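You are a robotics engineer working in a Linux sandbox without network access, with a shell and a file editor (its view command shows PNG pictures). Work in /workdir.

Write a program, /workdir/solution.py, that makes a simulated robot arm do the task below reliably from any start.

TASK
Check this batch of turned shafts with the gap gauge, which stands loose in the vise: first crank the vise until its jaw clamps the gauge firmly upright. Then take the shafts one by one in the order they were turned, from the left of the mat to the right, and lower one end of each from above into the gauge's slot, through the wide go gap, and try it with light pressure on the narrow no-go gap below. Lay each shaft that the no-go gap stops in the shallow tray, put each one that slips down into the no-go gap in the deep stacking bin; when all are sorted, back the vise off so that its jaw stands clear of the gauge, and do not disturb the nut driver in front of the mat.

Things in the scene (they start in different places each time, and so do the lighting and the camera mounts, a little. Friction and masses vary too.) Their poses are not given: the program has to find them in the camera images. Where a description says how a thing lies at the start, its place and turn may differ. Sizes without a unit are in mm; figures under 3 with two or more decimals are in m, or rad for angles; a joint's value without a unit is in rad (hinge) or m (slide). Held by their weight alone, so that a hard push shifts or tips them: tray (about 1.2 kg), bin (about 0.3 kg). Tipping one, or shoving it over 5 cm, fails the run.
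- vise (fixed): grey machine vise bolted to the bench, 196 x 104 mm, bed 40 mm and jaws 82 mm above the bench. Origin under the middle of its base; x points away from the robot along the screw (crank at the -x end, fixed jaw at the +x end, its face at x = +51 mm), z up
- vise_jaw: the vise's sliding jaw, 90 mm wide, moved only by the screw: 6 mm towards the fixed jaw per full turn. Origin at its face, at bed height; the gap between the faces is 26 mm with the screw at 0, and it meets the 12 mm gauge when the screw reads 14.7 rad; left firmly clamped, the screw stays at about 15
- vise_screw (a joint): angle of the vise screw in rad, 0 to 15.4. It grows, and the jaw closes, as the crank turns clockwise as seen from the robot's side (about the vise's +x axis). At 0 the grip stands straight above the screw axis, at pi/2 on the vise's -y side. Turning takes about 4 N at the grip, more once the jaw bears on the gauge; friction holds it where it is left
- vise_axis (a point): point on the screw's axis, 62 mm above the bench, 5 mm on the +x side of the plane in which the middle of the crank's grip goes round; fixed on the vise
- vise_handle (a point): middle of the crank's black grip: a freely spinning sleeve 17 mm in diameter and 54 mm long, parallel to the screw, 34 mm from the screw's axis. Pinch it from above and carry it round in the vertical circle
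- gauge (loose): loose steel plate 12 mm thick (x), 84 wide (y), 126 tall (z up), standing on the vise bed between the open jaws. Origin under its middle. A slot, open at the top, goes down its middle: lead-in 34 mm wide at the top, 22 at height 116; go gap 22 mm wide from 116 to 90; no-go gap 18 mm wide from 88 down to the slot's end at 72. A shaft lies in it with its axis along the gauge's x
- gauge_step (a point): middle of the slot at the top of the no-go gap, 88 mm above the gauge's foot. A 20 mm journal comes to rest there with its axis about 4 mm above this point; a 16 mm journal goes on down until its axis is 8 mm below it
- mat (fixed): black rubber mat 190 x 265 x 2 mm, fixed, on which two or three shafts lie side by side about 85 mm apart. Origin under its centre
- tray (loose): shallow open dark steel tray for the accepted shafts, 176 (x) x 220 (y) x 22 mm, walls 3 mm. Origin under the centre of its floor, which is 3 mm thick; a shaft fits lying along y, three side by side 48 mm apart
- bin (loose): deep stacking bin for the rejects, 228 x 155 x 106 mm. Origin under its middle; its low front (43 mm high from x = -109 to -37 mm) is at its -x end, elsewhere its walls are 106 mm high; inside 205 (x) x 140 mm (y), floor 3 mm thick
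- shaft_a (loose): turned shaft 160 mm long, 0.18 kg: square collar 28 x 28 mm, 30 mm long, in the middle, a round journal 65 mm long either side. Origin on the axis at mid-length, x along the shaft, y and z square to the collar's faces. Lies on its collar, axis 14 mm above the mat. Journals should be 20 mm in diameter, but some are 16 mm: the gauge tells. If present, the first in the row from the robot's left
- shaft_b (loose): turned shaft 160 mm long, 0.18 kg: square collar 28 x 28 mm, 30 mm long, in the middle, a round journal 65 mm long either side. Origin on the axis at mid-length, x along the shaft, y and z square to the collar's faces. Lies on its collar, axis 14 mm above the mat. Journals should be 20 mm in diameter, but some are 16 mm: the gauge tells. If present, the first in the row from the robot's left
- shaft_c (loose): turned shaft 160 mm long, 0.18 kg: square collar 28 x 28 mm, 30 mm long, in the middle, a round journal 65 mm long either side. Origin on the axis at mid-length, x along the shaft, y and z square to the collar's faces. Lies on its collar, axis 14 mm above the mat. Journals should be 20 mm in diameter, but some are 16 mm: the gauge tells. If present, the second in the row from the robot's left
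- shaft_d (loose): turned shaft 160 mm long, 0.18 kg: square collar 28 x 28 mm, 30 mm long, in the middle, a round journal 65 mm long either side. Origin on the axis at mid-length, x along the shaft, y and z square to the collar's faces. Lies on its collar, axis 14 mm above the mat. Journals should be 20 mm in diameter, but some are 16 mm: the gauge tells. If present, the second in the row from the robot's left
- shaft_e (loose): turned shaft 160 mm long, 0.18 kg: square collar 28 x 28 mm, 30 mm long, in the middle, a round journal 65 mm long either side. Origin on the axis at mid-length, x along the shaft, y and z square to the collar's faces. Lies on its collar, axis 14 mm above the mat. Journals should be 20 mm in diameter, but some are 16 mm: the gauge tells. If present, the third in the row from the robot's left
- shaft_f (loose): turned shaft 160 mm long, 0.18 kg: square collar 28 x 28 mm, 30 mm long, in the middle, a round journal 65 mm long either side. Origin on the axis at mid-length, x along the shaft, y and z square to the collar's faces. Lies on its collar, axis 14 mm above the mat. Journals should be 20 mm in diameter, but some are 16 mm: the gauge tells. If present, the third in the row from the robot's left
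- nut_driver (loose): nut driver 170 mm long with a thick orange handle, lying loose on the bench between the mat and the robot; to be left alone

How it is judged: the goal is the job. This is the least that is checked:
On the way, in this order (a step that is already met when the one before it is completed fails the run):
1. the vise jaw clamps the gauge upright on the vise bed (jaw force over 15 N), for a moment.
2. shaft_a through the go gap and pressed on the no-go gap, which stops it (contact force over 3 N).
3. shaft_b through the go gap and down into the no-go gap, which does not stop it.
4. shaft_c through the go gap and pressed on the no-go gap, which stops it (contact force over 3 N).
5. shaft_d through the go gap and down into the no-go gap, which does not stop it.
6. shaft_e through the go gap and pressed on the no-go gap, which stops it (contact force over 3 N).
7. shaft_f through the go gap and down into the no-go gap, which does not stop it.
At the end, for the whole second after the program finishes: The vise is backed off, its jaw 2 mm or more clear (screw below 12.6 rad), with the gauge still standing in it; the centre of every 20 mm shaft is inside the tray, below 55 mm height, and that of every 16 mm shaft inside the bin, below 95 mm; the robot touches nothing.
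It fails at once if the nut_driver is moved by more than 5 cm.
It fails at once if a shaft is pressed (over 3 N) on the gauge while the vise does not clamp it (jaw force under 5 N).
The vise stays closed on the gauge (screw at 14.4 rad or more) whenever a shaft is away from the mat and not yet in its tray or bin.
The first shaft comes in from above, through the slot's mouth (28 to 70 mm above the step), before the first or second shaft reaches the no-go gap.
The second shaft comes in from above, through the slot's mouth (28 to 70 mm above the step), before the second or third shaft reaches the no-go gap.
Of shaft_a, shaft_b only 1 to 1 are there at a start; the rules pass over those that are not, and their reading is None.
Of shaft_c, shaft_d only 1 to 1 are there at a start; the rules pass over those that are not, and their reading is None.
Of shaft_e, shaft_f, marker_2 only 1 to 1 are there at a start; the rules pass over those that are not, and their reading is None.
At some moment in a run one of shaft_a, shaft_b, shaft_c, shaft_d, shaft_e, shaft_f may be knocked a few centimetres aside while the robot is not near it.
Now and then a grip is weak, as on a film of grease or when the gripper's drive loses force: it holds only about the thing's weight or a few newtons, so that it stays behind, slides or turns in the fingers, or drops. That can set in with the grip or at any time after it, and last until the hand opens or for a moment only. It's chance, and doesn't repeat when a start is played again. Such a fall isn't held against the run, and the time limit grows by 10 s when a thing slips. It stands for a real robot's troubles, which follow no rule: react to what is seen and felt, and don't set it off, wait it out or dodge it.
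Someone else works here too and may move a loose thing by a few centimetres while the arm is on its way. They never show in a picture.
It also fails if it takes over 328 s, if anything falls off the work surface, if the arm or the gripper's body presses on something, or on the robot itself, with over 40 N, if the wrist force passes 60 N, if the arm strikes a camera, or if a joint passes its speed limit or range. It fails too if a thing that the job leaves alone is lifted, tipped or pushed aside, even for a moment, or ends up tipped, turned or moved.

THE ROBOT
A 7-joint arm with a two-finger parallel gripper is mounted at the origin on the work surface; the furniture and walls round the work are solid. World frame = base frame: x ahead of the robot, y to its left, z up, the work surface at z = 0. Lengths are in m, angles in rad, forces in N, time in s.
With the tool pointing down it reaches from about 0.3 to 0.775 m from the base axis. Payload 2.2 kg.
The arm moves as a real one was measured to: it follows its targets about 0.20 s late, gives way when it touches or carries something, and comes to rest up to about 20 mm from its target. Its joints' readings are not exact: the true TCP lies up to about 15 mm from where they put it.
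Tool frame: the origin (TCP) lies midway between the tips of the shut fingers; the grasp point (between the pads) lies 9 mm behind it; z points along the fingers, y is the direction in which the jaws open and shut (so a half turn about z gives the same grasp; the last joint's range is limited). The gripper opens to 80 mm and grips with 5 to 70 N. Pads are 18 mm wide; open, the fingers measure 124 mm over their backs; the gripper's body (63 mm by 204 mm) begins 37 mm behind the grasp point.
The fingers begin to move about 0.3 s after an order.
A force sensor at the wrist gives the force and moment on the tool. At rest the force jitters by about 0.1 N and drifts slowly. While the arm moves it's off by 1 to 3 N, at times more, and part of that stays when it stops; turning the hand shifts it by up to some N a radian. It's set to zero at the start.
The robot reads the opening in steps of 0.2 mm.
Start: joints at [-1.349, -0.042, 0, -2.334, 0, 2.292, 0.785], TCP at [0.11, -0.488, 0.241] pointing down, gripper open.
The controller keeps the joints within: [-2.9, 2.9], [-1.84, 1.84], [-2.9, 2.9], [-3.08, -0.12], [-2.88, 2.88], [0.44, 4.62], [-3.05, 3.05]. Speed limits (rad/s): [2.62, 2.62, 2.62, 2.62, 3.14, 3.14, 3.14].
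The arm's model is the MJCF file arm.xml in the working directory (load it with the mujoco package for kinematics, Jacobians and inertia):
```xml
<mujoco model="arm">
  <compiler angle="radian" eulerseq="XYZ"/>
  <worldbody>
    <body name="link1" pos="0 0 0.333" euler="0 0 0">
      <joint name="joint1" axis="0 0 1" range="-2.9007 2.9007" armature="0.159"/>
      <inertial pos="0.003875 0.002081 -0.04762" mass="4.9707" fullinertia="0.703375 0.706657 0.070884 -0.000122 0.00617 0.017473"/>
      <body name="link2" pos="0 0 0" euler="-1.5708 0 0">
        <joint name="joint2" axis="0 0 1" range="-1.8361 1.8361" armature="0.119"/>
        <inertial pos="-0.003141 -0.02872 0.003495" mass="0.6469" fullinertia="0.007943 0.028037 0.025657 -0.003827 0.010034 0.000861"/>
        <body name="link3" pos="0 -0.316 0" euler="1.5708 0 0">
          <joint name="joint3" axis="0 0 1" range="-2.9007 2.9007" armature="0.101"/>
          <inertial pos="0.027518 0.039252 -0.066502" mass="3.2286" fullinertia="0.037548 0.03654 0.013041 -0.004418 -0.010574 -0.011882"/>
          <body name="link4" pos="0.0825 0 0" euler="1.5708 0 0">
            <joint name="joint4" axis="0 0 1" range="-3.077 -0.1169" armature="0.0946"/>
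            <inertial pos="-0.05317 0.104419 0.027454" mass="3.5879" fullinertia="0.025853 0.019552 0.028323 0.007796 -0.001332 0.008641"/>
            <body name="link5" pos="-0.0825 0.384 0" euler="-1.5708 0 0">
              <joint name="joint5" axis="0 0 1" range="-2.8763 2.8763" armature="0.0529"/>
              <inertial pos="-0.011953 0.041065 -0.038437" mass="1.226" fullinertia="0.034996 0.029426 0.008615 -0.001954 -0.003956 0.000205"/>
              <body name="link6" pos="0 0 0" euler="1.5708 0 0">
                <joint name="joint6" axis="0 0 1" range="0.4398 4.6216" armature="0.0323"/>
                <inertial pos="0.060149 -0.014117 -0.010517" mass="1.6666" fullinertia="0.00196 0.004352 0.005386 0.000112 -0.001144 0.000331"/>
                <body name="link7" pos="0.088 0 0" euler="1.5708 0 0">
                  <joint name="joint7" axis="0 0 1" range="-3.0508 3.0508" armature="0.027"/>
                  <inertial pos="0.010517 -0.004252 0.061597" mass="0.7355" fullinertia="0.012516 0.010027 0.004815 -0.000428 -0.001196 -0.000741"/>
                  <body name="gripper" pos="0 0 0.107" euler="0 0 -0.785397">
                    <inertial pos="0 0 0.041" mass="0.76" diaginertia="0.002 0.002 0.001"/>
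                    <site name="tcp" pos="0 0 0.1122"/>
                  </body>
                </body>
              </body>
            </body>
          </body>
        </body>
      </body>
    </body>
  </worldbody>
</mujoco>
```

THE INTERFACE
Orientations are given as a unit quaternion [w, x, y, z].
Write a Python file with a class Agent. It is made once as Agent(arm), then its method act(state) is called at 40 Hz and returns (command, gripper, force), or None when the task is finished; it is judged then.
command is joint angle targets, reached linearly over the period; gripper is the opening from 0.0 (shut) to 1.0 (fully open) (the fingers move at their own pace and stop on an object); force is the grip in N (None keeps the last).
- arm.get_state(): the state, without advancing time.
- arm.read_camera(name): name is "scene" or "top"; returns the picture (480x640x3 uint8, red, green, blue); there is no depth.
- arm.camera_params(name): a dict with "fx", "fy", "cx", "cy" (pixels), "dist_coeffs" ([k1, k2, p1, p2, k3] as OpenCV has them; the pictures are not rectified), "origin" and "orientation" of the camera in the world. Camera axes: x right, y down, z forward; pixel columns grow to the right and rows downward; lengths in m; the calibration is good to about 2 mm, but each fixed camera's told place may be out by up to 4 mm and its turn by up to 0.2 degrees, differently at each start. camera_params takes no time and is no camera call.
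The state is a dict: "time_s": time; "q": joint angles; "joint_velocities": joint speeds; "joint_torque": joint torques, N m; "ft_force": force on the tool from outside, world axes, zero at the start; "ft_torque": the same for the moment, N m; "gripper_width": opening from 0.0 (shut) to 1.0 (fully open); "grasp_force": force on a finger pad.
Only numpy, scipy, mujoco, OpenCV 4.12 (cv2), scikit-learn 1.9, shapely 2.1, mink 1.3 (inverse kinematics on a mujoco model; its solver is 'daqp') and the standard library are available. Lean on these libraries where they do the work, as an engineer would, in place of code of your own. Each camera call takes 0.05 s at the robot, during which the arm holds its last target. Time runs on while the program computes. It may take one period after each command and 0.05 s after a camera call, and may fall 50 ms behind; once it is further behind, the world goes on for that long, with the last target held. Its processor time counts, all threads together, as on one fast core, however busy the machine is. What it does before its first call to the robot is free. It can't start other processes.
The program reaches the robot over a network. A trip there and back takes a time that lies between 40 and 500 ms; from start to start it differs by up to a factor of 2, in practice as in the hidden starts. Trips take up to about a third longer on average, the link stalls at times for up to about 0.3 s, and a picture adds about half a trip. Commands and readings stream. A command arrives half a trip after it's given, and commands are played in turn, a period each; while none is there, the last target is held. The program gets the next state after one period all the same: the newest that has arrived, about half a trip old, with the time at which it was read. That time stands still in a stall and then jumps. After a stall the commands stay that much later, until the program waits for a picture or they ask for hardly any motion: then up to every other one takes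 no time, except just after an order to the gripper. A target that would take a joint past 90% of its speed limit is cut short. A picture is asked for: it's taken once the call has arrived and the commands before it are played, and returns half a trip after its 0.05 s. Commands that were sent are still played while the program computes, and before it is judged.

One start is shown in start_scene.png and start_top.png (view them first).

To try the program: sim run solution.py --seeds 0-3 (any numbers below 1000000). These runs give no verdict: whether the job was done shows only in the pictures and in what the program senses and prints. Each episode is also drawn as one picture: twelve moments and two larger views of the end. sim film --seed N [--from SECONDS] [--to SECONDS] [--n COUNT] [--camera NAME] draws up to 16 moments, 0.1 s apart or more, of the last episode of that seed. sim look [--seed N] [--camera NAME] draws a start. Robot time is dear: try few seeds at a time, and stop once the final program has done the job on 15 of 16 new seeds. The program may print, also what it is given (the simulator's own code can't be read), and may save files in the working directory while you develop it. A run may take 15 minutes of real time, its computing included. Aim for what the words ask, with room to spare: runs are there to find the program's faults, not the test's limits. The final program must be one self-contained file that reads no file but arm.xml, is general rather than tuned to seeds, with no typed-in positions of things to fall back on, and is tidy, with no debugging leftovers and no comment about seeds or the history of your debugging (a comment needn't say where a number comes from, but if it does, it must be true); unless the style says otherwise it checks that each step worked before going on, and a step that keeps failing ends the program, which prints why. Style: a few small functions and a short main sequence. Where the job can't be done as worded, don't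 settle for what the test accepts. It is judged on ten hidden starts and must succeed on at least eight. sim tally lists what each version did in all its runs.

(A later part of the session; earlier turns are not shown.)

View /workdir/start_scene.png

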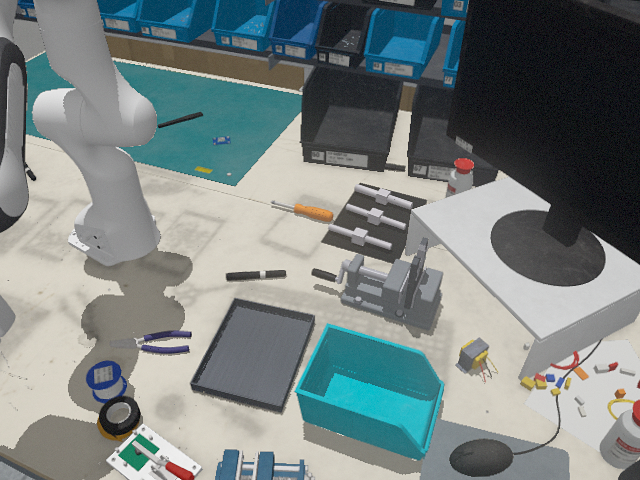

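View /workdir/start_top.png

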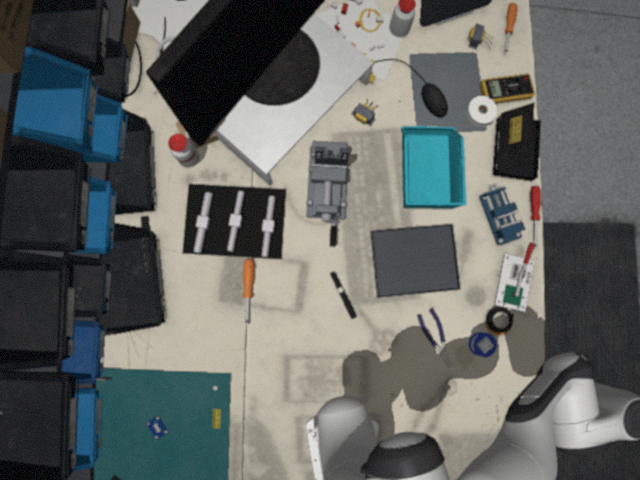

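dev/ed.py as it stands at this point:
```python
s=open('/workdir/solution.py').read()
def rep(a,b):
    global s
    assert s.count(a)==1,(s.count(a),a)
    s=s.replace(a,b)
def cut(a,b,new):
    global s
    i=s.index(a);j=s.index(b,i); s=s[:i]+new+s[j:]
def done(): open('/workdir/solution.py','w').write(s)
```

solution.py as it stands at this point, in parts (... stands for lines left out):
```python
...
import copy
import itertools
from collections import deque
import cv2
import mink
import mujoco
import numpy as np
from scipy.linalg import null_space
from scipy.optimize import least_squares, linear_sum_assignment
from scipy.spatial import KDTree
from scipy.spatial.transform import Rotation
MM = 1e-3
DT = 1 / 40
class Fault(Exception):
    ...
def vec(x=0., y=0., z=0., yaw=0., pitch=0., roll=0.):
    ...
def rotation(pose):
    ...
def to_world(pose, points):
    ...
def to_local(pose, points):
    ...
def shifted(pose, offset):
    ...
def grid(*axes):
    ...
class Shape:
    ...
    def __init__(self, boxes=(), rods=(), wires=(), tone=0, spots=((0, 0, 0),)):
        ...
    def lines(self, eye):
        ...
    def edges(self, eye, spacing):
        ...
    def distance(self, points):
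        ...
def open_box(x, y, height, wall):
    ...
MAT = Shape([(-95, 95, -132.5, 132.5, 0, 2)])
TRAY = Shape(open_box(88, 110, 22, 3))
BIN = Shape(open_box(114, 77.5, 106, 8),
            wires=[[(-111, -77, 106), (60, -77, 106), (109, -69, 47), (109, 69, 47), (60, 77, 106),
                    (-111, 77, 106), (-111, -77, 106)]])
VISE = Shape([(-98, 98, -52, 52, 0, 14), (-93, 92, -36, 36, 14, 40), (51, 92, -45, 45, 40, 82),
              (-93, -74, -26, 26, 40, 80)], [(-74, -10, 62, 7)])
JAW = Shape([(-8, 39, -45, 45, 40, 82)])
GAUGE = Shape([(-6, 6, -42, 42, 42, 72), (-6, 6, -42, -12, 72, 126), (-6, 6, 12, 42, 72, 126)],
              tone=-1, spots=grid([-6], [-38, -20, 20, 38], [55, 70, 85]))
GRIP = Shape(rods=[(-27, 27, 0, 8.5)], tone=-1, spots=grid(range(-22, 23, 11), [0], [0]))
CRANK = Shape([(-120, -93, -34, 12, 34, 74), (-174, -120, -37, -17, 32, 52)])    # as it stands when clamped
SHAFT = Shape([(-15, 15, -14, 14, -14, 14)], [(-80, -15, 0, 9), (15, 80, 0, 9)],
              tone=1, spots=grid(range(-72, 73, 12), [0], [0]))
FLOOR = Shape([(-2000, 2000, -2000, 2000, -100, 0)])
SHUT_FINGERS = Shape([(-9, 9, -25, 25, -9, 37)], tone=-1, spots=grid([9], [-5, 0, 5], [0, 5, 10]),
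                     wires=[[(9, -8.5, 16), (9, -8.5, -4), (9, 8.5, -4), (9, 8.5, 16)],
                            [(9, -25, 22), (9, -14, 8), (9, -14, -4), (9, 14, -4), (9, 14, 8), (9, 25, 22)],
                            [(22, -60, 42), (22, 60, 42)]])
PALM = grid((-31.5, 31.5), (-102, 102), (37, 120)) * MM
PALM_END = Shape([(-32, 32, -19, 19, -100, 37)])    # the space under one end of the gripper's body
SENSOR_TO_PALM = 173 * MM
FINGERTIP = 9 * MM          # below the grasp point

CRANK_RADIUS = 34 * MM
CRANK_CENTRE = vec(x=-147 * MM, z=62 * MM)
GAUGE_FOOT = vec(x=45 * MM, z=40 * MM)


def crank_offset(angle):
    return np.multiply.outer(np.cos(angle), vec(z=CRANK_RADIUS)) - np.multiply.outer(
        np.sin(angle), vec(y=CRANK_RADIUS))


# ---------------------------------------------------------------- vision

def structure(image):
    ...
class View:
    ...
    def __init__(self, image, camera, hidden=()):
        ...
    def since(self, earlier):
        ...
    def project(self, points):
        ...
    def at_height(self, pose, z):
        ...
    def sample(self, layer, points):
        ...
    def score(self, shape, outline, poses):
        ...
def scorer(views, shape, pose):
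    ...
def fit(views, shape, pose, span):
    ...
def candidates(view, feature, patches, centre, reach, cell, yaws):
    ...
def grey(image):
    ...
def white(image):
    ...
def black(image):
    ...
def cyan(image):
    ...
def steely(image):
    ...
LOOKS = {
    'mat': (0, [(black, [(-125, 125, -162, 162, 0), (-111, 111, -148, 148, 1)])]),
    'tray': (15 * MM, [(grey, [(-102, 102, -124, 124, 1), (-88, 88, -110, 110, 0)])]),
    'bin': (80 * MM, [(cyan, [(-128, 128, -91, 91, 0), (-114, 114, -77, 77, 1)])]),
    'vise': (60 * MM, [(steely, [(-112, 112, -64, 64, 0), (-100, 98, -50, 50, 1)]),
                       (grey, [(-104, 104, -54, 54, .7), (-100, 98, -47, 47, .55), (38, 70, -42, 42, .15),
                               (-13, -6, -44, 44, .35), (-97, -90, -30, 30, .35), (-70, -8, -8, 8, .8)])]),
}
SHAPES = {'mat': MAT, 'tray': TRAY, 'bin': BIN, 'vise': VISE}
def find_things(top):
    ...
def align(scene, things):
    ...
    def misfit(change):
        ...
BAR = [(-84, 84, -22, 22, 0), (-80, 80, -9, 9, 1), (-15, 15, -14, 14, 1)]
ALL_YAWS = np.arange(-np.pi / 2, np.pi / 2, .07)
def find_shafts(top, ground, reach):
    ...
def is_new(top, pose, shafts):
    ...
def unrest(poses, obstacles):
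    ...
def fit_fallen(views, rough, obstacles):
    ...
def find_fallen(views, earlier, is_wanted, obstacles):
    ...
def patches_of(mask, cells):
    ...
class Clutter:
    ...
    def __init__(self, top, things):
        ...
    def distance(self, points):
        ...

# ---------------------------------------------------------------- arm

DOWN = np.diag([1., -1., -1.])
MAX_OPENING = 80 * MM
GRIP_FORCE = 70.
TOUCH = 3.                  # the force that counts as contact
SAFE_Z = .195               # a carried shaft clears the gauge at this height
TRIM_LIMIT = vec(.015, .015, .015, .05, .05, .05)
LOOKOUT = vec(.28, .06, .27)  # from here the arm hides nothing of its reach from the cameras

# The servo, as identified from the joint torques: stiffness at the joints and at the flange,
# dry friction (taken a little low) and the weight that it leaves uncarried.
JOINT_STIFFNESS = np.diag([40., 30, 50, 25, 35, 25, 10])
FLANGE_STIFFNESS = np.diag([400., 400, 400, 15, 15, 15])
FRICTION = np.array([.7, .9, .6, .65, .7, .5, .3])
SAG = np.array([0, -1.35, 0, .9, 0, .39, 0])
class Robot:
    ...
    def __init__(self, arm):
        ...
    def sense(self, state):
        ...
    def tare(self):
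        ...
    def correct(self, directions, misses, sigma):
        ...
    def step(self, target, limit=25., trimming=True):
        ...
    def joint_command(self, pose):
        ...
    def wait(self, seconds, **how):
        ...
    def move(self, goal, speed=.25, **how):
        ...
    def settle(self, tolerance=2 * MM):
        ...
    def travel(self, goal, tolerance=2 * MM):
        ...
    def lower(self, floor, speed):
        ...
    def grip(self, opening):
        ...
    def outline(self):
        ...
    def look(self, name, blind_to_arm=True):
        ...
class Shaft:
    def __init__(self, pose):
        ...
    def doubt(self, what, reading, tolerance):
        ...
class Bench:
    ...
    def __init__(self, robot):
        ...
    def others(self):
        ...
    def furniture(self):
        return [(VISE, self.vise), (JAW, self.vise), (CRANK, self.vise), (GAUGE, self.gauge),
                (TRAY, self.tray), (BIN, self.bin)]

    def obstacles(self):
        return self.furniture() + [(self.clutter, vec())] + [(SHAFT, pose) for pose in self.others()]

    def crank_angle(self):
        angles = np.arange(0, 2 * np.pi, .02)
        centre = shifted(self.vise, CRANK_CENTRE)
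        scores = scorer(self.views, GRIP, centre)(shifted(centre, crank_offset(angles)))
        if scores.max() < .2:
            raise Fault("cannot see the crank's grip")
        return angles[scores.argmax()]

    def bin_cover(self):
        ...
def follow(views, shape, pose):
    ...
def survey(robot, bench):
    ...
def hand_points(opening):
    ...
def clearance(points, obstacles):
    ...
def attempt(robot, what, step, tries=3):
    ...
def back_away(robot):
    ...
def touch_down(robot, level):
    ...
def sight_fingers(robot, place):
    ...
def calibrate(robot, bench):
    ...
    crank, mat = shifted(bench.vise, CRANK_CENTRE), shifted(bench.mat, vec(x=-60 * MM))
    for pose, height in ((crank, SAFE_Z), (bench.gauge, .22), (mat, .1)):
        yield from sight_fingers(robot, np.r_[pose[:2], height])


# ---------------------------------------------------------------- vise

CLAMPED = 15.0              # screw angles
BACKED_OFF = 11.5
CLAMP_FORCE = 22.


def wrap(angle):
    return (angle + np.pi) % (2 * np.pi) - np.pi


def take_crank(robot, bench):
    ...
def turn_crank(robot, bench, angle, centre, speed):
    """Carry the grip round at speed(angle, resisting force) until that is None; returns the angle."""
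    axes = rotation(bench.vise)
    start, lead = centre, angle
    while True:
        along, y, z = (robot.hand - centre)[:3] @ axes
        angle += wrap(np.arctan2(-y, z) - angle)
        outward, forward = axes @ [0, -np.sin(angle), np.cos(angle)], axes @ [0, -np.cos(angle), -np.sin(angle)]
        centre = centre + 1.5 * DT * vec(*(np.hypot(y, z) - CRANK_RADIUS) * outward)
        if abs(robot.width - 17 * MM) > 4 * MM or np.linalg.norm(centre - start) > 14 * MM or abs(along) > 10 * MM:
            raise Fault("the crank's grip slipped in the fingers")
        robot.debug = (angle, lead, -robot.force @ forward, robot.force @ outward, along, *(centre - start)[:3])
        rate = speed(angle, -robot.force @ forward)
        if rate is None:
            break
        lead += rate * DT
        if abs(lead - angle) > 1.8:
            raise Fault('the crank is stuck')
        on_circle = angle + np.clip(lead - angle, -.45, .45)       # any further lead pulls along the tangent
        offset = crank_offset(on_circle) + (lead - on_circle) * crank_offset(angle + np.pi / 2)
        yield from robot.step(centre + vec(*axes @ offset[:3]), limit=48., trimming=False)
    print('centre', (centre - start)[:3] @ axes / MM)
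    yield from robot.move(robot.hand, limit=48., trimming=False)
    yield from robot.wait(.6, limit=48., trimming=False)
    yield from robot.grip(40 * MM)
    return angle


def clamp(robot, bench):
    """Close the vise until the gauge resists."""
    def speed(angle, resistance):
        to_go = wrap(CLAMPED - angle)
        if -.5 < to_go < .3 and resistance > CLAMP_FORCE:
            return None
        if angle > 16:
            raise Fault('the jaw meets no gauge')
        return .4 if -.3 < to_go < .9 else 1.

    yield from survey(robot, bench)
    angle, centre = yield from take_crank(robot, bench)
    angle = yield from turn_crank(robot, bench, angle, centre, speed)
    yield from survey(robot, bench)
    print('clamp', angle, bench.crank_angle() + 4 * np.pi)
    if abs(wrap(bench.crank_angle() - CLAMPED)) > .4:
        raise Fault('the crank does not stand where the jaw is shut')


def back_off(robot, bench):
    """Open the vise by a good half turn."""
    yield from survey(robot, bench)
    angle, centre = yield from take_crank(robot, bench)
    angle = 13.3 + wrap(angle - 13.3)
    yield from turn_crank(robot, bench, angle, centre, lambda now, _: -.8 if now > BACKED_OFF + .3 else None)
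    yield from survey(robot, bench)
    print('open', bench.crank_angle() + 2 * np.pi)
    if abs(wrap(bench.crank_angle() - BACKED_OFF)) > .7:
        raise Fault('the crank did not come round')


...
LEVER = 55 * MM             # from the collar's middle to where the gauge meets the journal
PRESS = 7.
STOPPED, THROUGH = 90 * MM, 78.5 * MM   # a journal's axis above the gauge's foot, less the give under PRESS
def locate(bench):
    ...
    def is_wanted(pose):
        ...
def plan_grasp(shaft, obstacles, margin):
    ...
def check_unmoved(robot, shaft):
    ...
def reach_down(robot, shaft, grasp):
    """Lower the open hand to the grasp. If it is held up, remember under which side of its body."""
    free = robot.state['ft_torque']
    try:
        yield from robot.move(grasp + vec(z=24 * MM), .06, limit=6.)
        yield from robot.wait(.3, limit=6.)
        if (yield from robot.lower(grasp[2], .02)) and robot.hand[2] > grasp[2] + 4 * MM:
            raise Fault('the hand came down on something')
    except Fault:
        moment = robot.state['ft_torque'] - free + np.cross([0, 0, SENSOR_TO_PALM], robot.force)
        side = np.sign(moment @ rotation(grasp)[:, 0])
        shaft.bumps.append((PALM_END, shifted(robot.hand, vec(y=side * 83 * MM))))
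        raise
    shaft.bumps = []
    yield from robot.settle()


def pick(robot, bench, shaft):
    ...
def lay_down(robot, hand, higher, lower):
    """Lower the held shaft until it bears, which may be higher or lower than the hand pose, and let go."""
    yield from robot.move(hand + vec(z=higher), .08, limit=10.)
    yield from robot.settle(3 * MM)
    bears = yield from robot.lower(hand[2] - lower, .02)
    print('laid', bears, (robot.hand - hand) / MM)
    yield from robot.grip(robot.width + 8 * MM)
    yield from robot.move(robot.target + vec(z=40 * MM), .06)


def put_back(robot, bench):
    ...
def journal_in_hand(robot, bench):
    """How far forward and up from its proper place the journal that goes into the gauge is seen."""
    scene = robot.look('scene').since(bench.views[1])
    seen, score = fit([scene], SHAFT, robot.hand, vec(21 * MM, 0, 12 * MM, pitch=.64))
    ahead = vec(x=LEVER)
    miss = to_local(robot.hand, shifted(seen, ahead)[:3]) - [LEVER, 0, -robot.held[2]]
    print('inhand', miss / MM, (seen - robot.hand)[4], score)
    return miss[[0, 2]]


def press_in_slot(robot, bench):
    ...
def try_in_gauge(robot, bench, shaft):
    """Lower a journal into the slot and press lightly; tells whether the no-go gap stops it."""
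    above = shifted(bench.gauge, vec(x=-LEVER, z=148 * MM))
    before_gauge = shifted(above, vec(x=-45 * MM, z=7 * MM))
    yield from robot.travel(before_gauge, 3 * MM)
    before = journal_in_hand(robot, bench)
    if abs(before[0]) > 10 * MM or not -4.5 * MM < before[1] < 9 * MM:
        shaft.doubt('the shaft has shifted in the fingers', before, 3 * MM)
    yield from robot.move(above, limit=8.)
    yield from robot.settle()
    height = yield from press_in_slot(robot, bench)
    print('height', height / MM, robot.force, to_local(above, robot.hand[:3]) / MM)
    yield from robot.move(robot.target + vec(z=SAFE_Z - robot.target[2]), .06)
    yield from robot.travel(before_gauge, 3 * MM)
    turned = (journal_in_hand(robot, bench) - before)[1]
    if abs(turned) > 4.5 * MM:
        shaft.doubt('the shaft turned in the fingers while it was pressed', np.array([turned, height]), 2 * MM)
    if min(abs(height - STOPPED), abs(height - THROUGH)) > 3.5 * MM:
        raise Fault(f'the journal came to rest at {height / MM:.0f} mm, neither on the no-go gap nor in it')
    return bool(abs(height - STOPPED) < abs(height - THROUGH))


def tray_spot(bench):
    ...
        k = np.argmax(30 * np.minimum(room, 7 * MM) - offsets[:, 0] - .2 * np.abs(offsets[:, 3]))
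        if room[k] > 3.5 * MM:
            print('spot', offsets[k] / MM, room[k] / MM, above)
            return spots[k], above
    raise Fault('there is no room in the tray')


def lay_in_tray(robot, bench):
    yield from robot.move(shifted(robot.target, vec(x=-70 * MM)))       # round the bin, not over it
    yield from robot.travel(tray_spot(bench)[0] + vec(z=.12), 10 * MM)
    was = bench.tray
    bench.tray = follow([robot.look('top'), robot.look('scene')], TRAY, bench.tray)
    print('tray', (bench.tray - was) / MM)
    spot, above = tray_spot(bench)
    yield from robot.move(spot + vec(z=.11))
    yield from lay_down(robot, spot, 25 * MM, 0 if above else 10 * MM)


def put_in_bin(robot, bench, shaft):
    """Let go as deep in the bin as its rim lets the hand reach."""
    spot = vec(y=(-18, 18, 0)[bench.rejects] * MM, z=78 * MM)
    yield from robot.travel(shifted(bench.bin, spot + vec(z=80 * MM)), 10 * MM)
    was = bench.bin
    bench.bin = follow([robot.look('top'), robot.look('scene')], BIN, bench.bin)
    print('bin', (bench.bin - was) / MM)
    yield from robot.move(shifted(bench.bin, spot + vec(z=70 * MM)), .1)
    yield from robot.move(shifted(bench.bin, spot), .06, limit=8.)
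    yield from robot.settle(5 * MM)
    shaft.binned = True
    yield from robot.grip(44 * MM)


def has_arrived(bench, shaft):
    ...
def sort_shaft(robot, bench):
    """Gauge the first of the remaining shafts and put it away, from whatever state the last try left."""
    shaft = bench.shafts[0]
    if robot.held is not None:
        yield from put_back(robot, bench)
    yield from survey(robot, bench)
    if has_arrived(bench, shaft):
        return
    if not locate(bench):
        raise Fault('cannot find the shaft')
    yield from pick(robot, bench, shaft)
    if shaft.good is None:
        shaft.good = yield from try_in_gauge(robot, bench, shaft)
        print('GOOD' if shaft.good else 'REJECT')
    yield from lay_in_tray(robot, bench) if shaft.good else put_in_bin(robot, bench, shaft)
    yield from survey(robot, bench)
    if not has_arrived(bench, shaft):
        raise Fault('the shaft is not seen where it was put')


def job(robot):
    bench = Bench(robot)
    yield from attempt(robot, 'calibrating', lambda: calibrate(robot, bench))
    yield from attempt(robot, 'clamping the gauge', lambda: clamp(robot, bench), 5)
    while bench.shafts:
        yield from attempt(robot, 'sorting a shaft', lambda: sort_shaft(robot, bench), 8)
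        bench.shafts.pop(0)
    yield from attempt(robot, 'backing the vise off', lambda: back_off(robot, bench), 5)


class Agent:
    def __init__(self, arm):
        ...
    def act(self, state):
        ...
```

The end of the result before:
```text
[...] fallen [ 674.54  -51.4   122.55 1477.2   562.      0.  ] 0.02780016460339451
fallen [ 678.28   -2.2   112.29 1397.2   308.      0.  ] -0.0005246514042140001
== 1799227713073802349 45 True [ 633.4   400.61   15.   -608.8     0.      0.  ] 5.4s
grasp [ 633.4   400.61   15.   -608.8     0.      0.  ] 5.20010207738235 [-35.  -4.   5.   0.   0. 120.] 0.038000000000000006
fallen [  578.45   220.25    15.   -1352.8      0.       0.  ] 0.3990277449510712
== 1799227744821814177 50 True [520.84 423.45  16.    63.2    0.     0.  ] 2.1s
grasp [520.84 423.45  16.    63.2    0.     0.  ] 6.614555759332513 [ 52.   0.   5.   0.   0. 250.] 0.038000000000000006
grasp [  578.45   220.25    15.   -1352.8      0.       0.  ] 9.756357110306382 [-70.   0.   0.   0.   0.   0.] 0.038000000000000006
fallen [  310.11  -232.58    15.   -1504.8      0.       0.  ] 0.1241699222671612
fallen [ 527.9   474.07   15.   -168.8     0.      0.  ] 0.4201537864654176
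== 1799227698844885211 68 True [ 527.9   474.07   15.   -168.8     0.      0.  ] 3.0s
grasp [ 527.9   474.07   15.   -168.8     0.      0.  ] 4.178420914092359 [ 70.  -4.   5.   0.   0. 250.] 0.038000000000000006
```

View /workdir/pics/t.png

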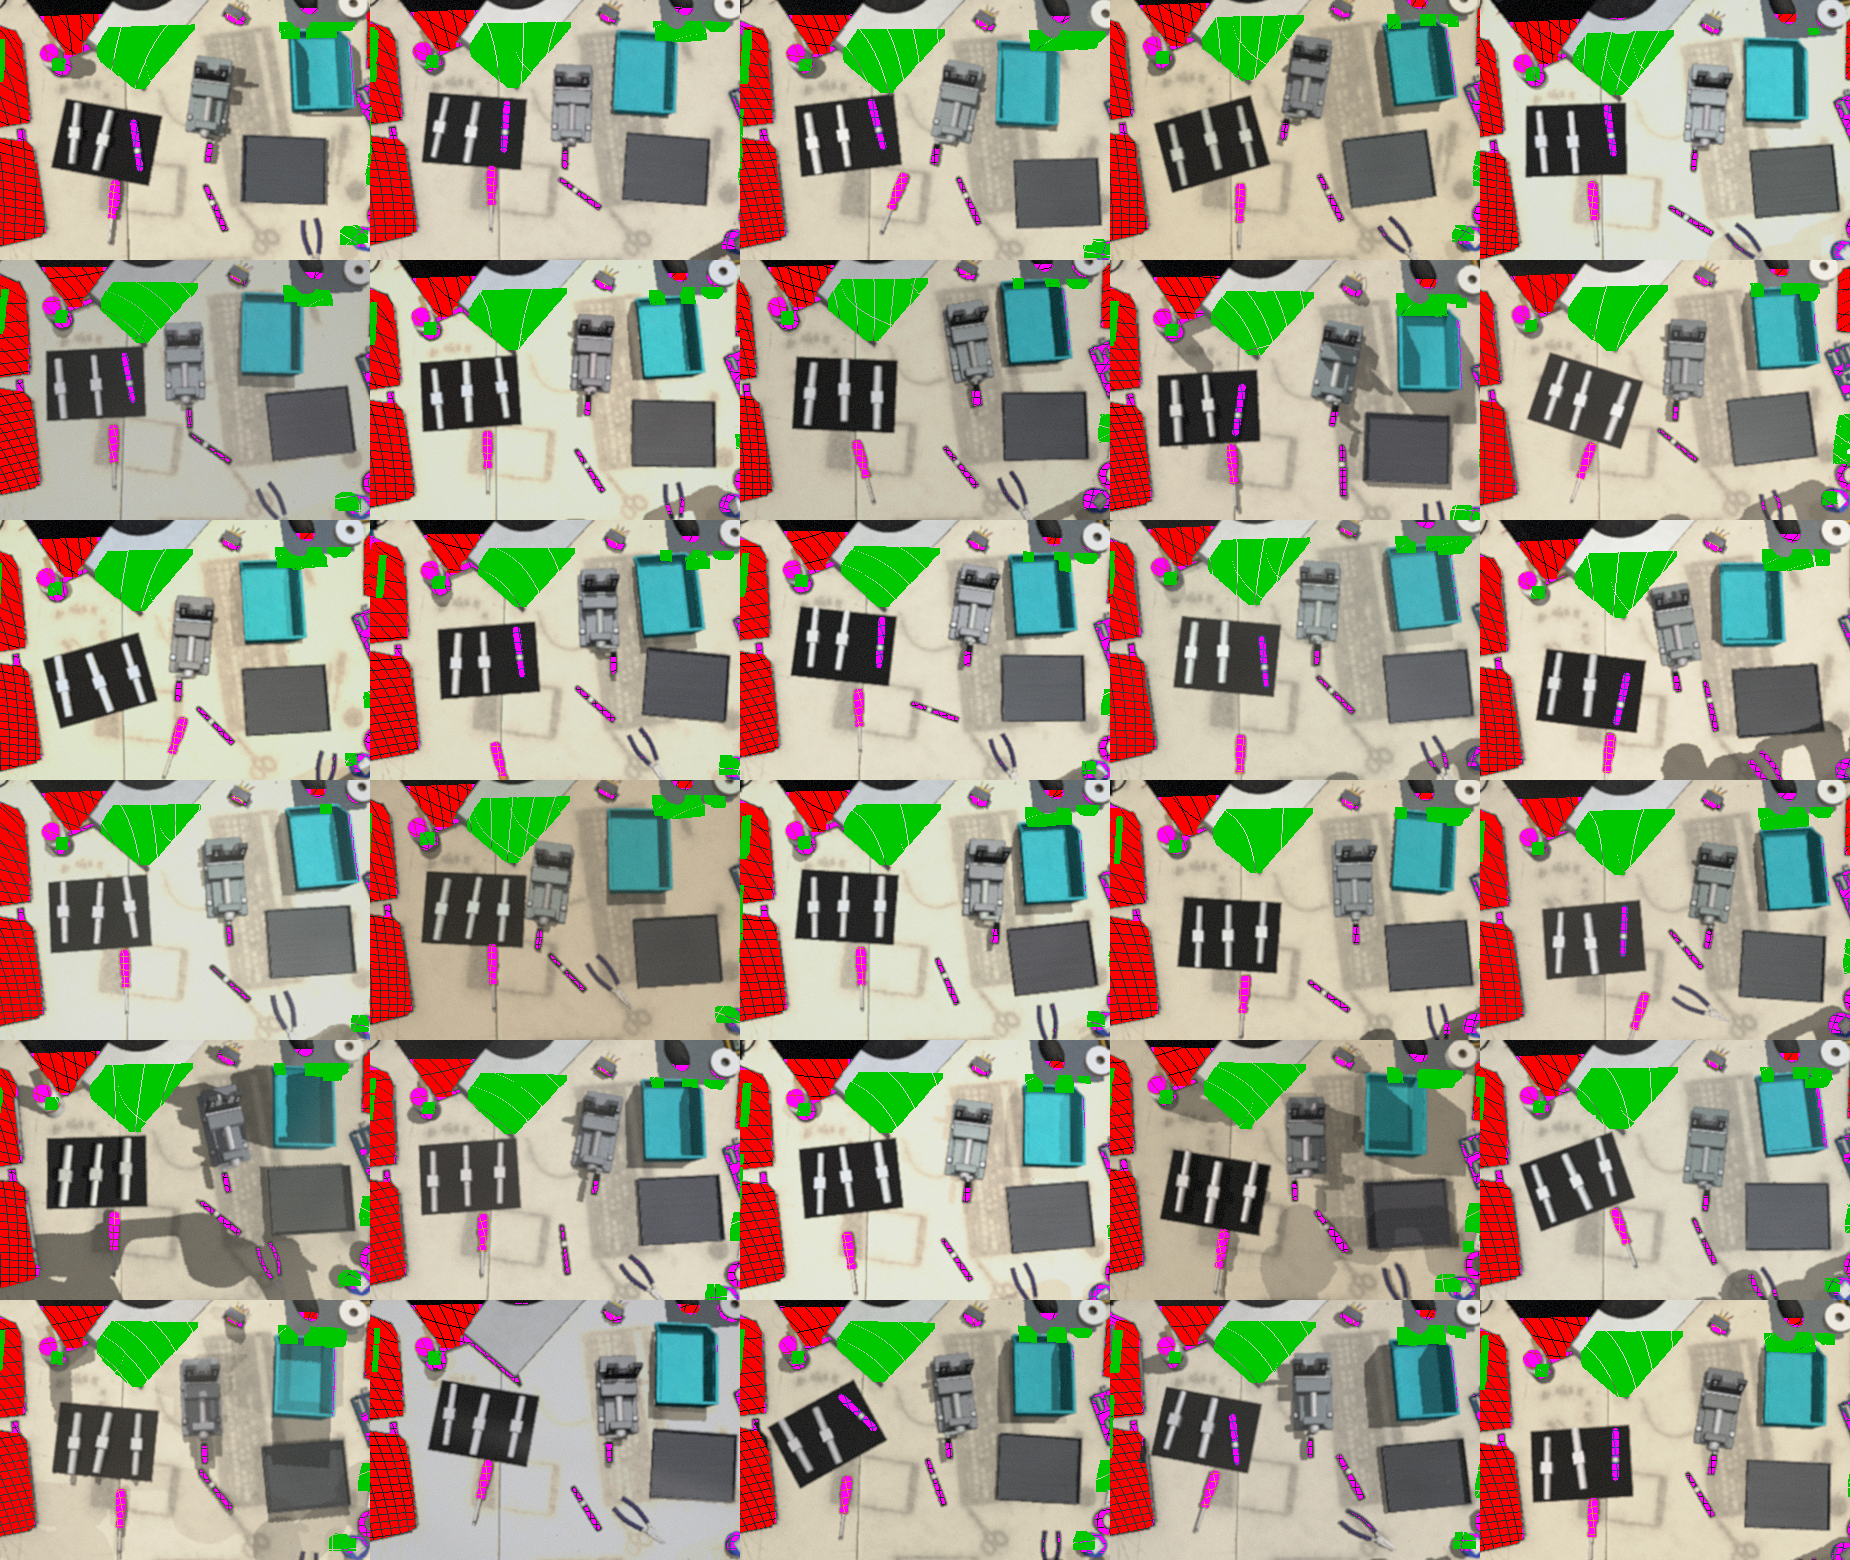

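```bash
cd /workdir/dev && cp ../solution.py debug_version.py && python - <<'E'
from ed import *
import ed,re
rep("limit=6.)\n        yield from robot.wait(.3, limit=6.)","limit=8.)\n        yield from robot.wait(.3, limit=8.)")
rep("        print('GOOD' if shaft.good else 'REJECT')\n","")
rep("    was = bench.tray\n",""); rep("    was = bench.bin\n","")
rep("    bears = yield from robot.lower(hand[2] - lower, .02)","    yield from robot.lower(hand[2] - lower, .02)")
rep("    seen, score = fit([scene], SHAFT, robot.hand, vec(21 * MM, 0, 12 * MM, pitch=.64))\n    ahead = vec(x=LEVER)\n    miss = to_local(robot.hand, shifted(seen, ahead)[:3])",
    "    seen = fit([scene], SHAFT, robot.hand, vec(21 * MM, 0, 12 * MM, pitch=.64))[0]\n    miss = to_local(robot.hand, shifted(seen, vec(x=LEVER))[:3])")
ed.s=re.sub(r"\n *print\('[a-z ]+',.*","",ed.s)
ed.s=re.sub(r"\n *robot\.debug = .*","",ed.s)
rep("    return bool(abs(height - STOPPED) < abs(height - THROUGH))\n","""    good = bool(abs(height - STOPPED) < abs(height - THROUGH))
    print(f'The journal rests at {height / MM:.1f} mm:', 'accepted' if good else 'rejected')
    return good
""")
rep("back_off(robot, bench), 5)\n","back_off(robot, bench), 5)\n    print('All shafts are sorted and the vise is backed off.')\n")
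rep("    angle = yield from turn_crank(robot, bench, angle, centre, speed)\n","    yield from turn_crank(robot, bench, angle, centre, speed)\n")
rep("until that is None; returns the angle.","until that is None, and let go.")
rep("    yield from robot.grip(40 * MM)\n    return angle\n","    yield from robot.grip(40 * MM)\n")
rep("CLAMPED)) > .4:","CLAMPED)) > .45:")
rep("""CLAMPED = 15.0              # screw angles
BACKED_OFF = 11.5
CLAMP_FORCE = 22.
""","""CLAMPED, BACKED_OFF = 15.0, 11.5    # screw angles
CLAMP_FORCE = 22.                   # at the crank's grip
""")
rep("    angle = 13.3 + wrap(angle - 13.3)\n","    midway = (CLAMPED + BACKED_OFF) / 2\n    angle = midway + wrap(angle - midway)\n")
rep("def lay_in_tray(robot, bench):\n",'def lay_in_tray(robot, bench):\n    """Carry the shaft over the tray, see where the tray is now, and set the shaft down."""\n')
rep("def crank_offset(angle):\n",'def crank_offset(angle):\n    """From the centre of the crank\'s circle to its grip, in the vise\'s frame."""\n')
rep("    def crank_angle(self):\n",'    def crank_angle(self):\n        """The screw\'s angle, but for whole turns, from where the grip is seen."""\n')
rep("def job(robot):\n",'# ---------------------------------------------------------------- main sequence\n\ndef job(robot):\n')
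rep("SAFE_Z = .195               # a carried shaft clears the gauge at this height\nTRIM_LIMIT = vec(.015, .015, .015, .05, .05, .05)\nLOOKOUT = vec(.28, .06, .27)  # from here the arm hides nothing of its reach from the cameras",
    "SAFE_Z = .195               # a carried shaft clears the gauge at this height\nTRIM_LIMIT = vec(.015, .015, .015, .05, .05, .05)\nLOOKOUT = vec(.28, .06, .27)    # drawn in, where the arm hides little of the bench from the cameras")
done()
E
cd ..; grep -n "print\|debug" solution.py; awk 'length>120' solution.py; wc -l solution.py; python -m pyflakes solution.py 2>&1 | head; sim run solution.py --seeds 12,15,8 | cut -c1-330
```

```text
692:            print(f'{what}: {fault}')
979:    print(f'The journal rests at {height / MM:.1f} mm:', 'accepted' if good else 'rejected')
1068:    print('All shafts are sorted and the vise is backed off.')
1081:            print(f'Stopped: {fault}')
1082 solution.py
seed 12: ran (160.92 s, 10.31 s of it while the program computed)
  peaks (forces smoothed over 0.04 s; joint_speed as a share of its limit): {'wrist_N': 26.63, 'joint_speed': 0.66}; upsets: ['shaft_b knocked at 14.7 s']
  printed:
    sorting a shaft: this grip is only good for laying the shaft back on the mat
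    The journal rests at 77.9 mm: rejected
    The journal rests at 78.1 mm: rejected
    All shafts are sorted and the vise is backed off.
seed 15: ran (276.84 s, 16.2 s of it while the program computed)
  peaks (forces smoothed over 0.04 s; joint_speed as a share of its limit): {'wrist_N': 28.6, 'joint_speed': 0.69}; upsets: ['shaft_f knocked at 33.0 s']
  printed:
    sorting a shaft: this grip is only good for laying the shaft back on the mat
    The journal rests at 77.7 mm: rejected
    sorting a shaft: the shaft turned in the fingers while it was pressed
    The journal rests at 77.9 mm: rejected
    sorting a shaft: this grip is only good for laying the shaft back on the mat
    The journal rests at 77.8 mm: rejected
    All shafts are sorted and the vise is backed off.
seed 8: ran (220.79 s, 11.86 s of it while the program computed)
  peaks (forces smoothed over 0.04 s; joint_speed as a share of its limit): {'wrist_N': 25.75, 'joint_speed': 0.68}; upsets: ['tray was moved 16 mm at 4.5 s', 'shaft_f knocked at 15.1 s']
  printed:
    sorting a shaft: this grip is only good for laying the shaft back on the mat
    The journal rests at 90.0 mm: accepted
    sorting a shaft: this grip is only good for laying the shaft back on the mat
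    The journal rests at 89.8 mm: accepted
    The journal rests at 78.5 mm: rejected
    All shafts are sorted and the vise is backed off.
seed 8 drawn, picture: /workdir/pics/film_63_8.png
seed 12 drawn, picture: /workdir/pics/film_63_12.png
seed 15 drawn, picture: /workdir/pics/film_63_15.png
3 run
```

View /workdir/pics/film_63_15.png

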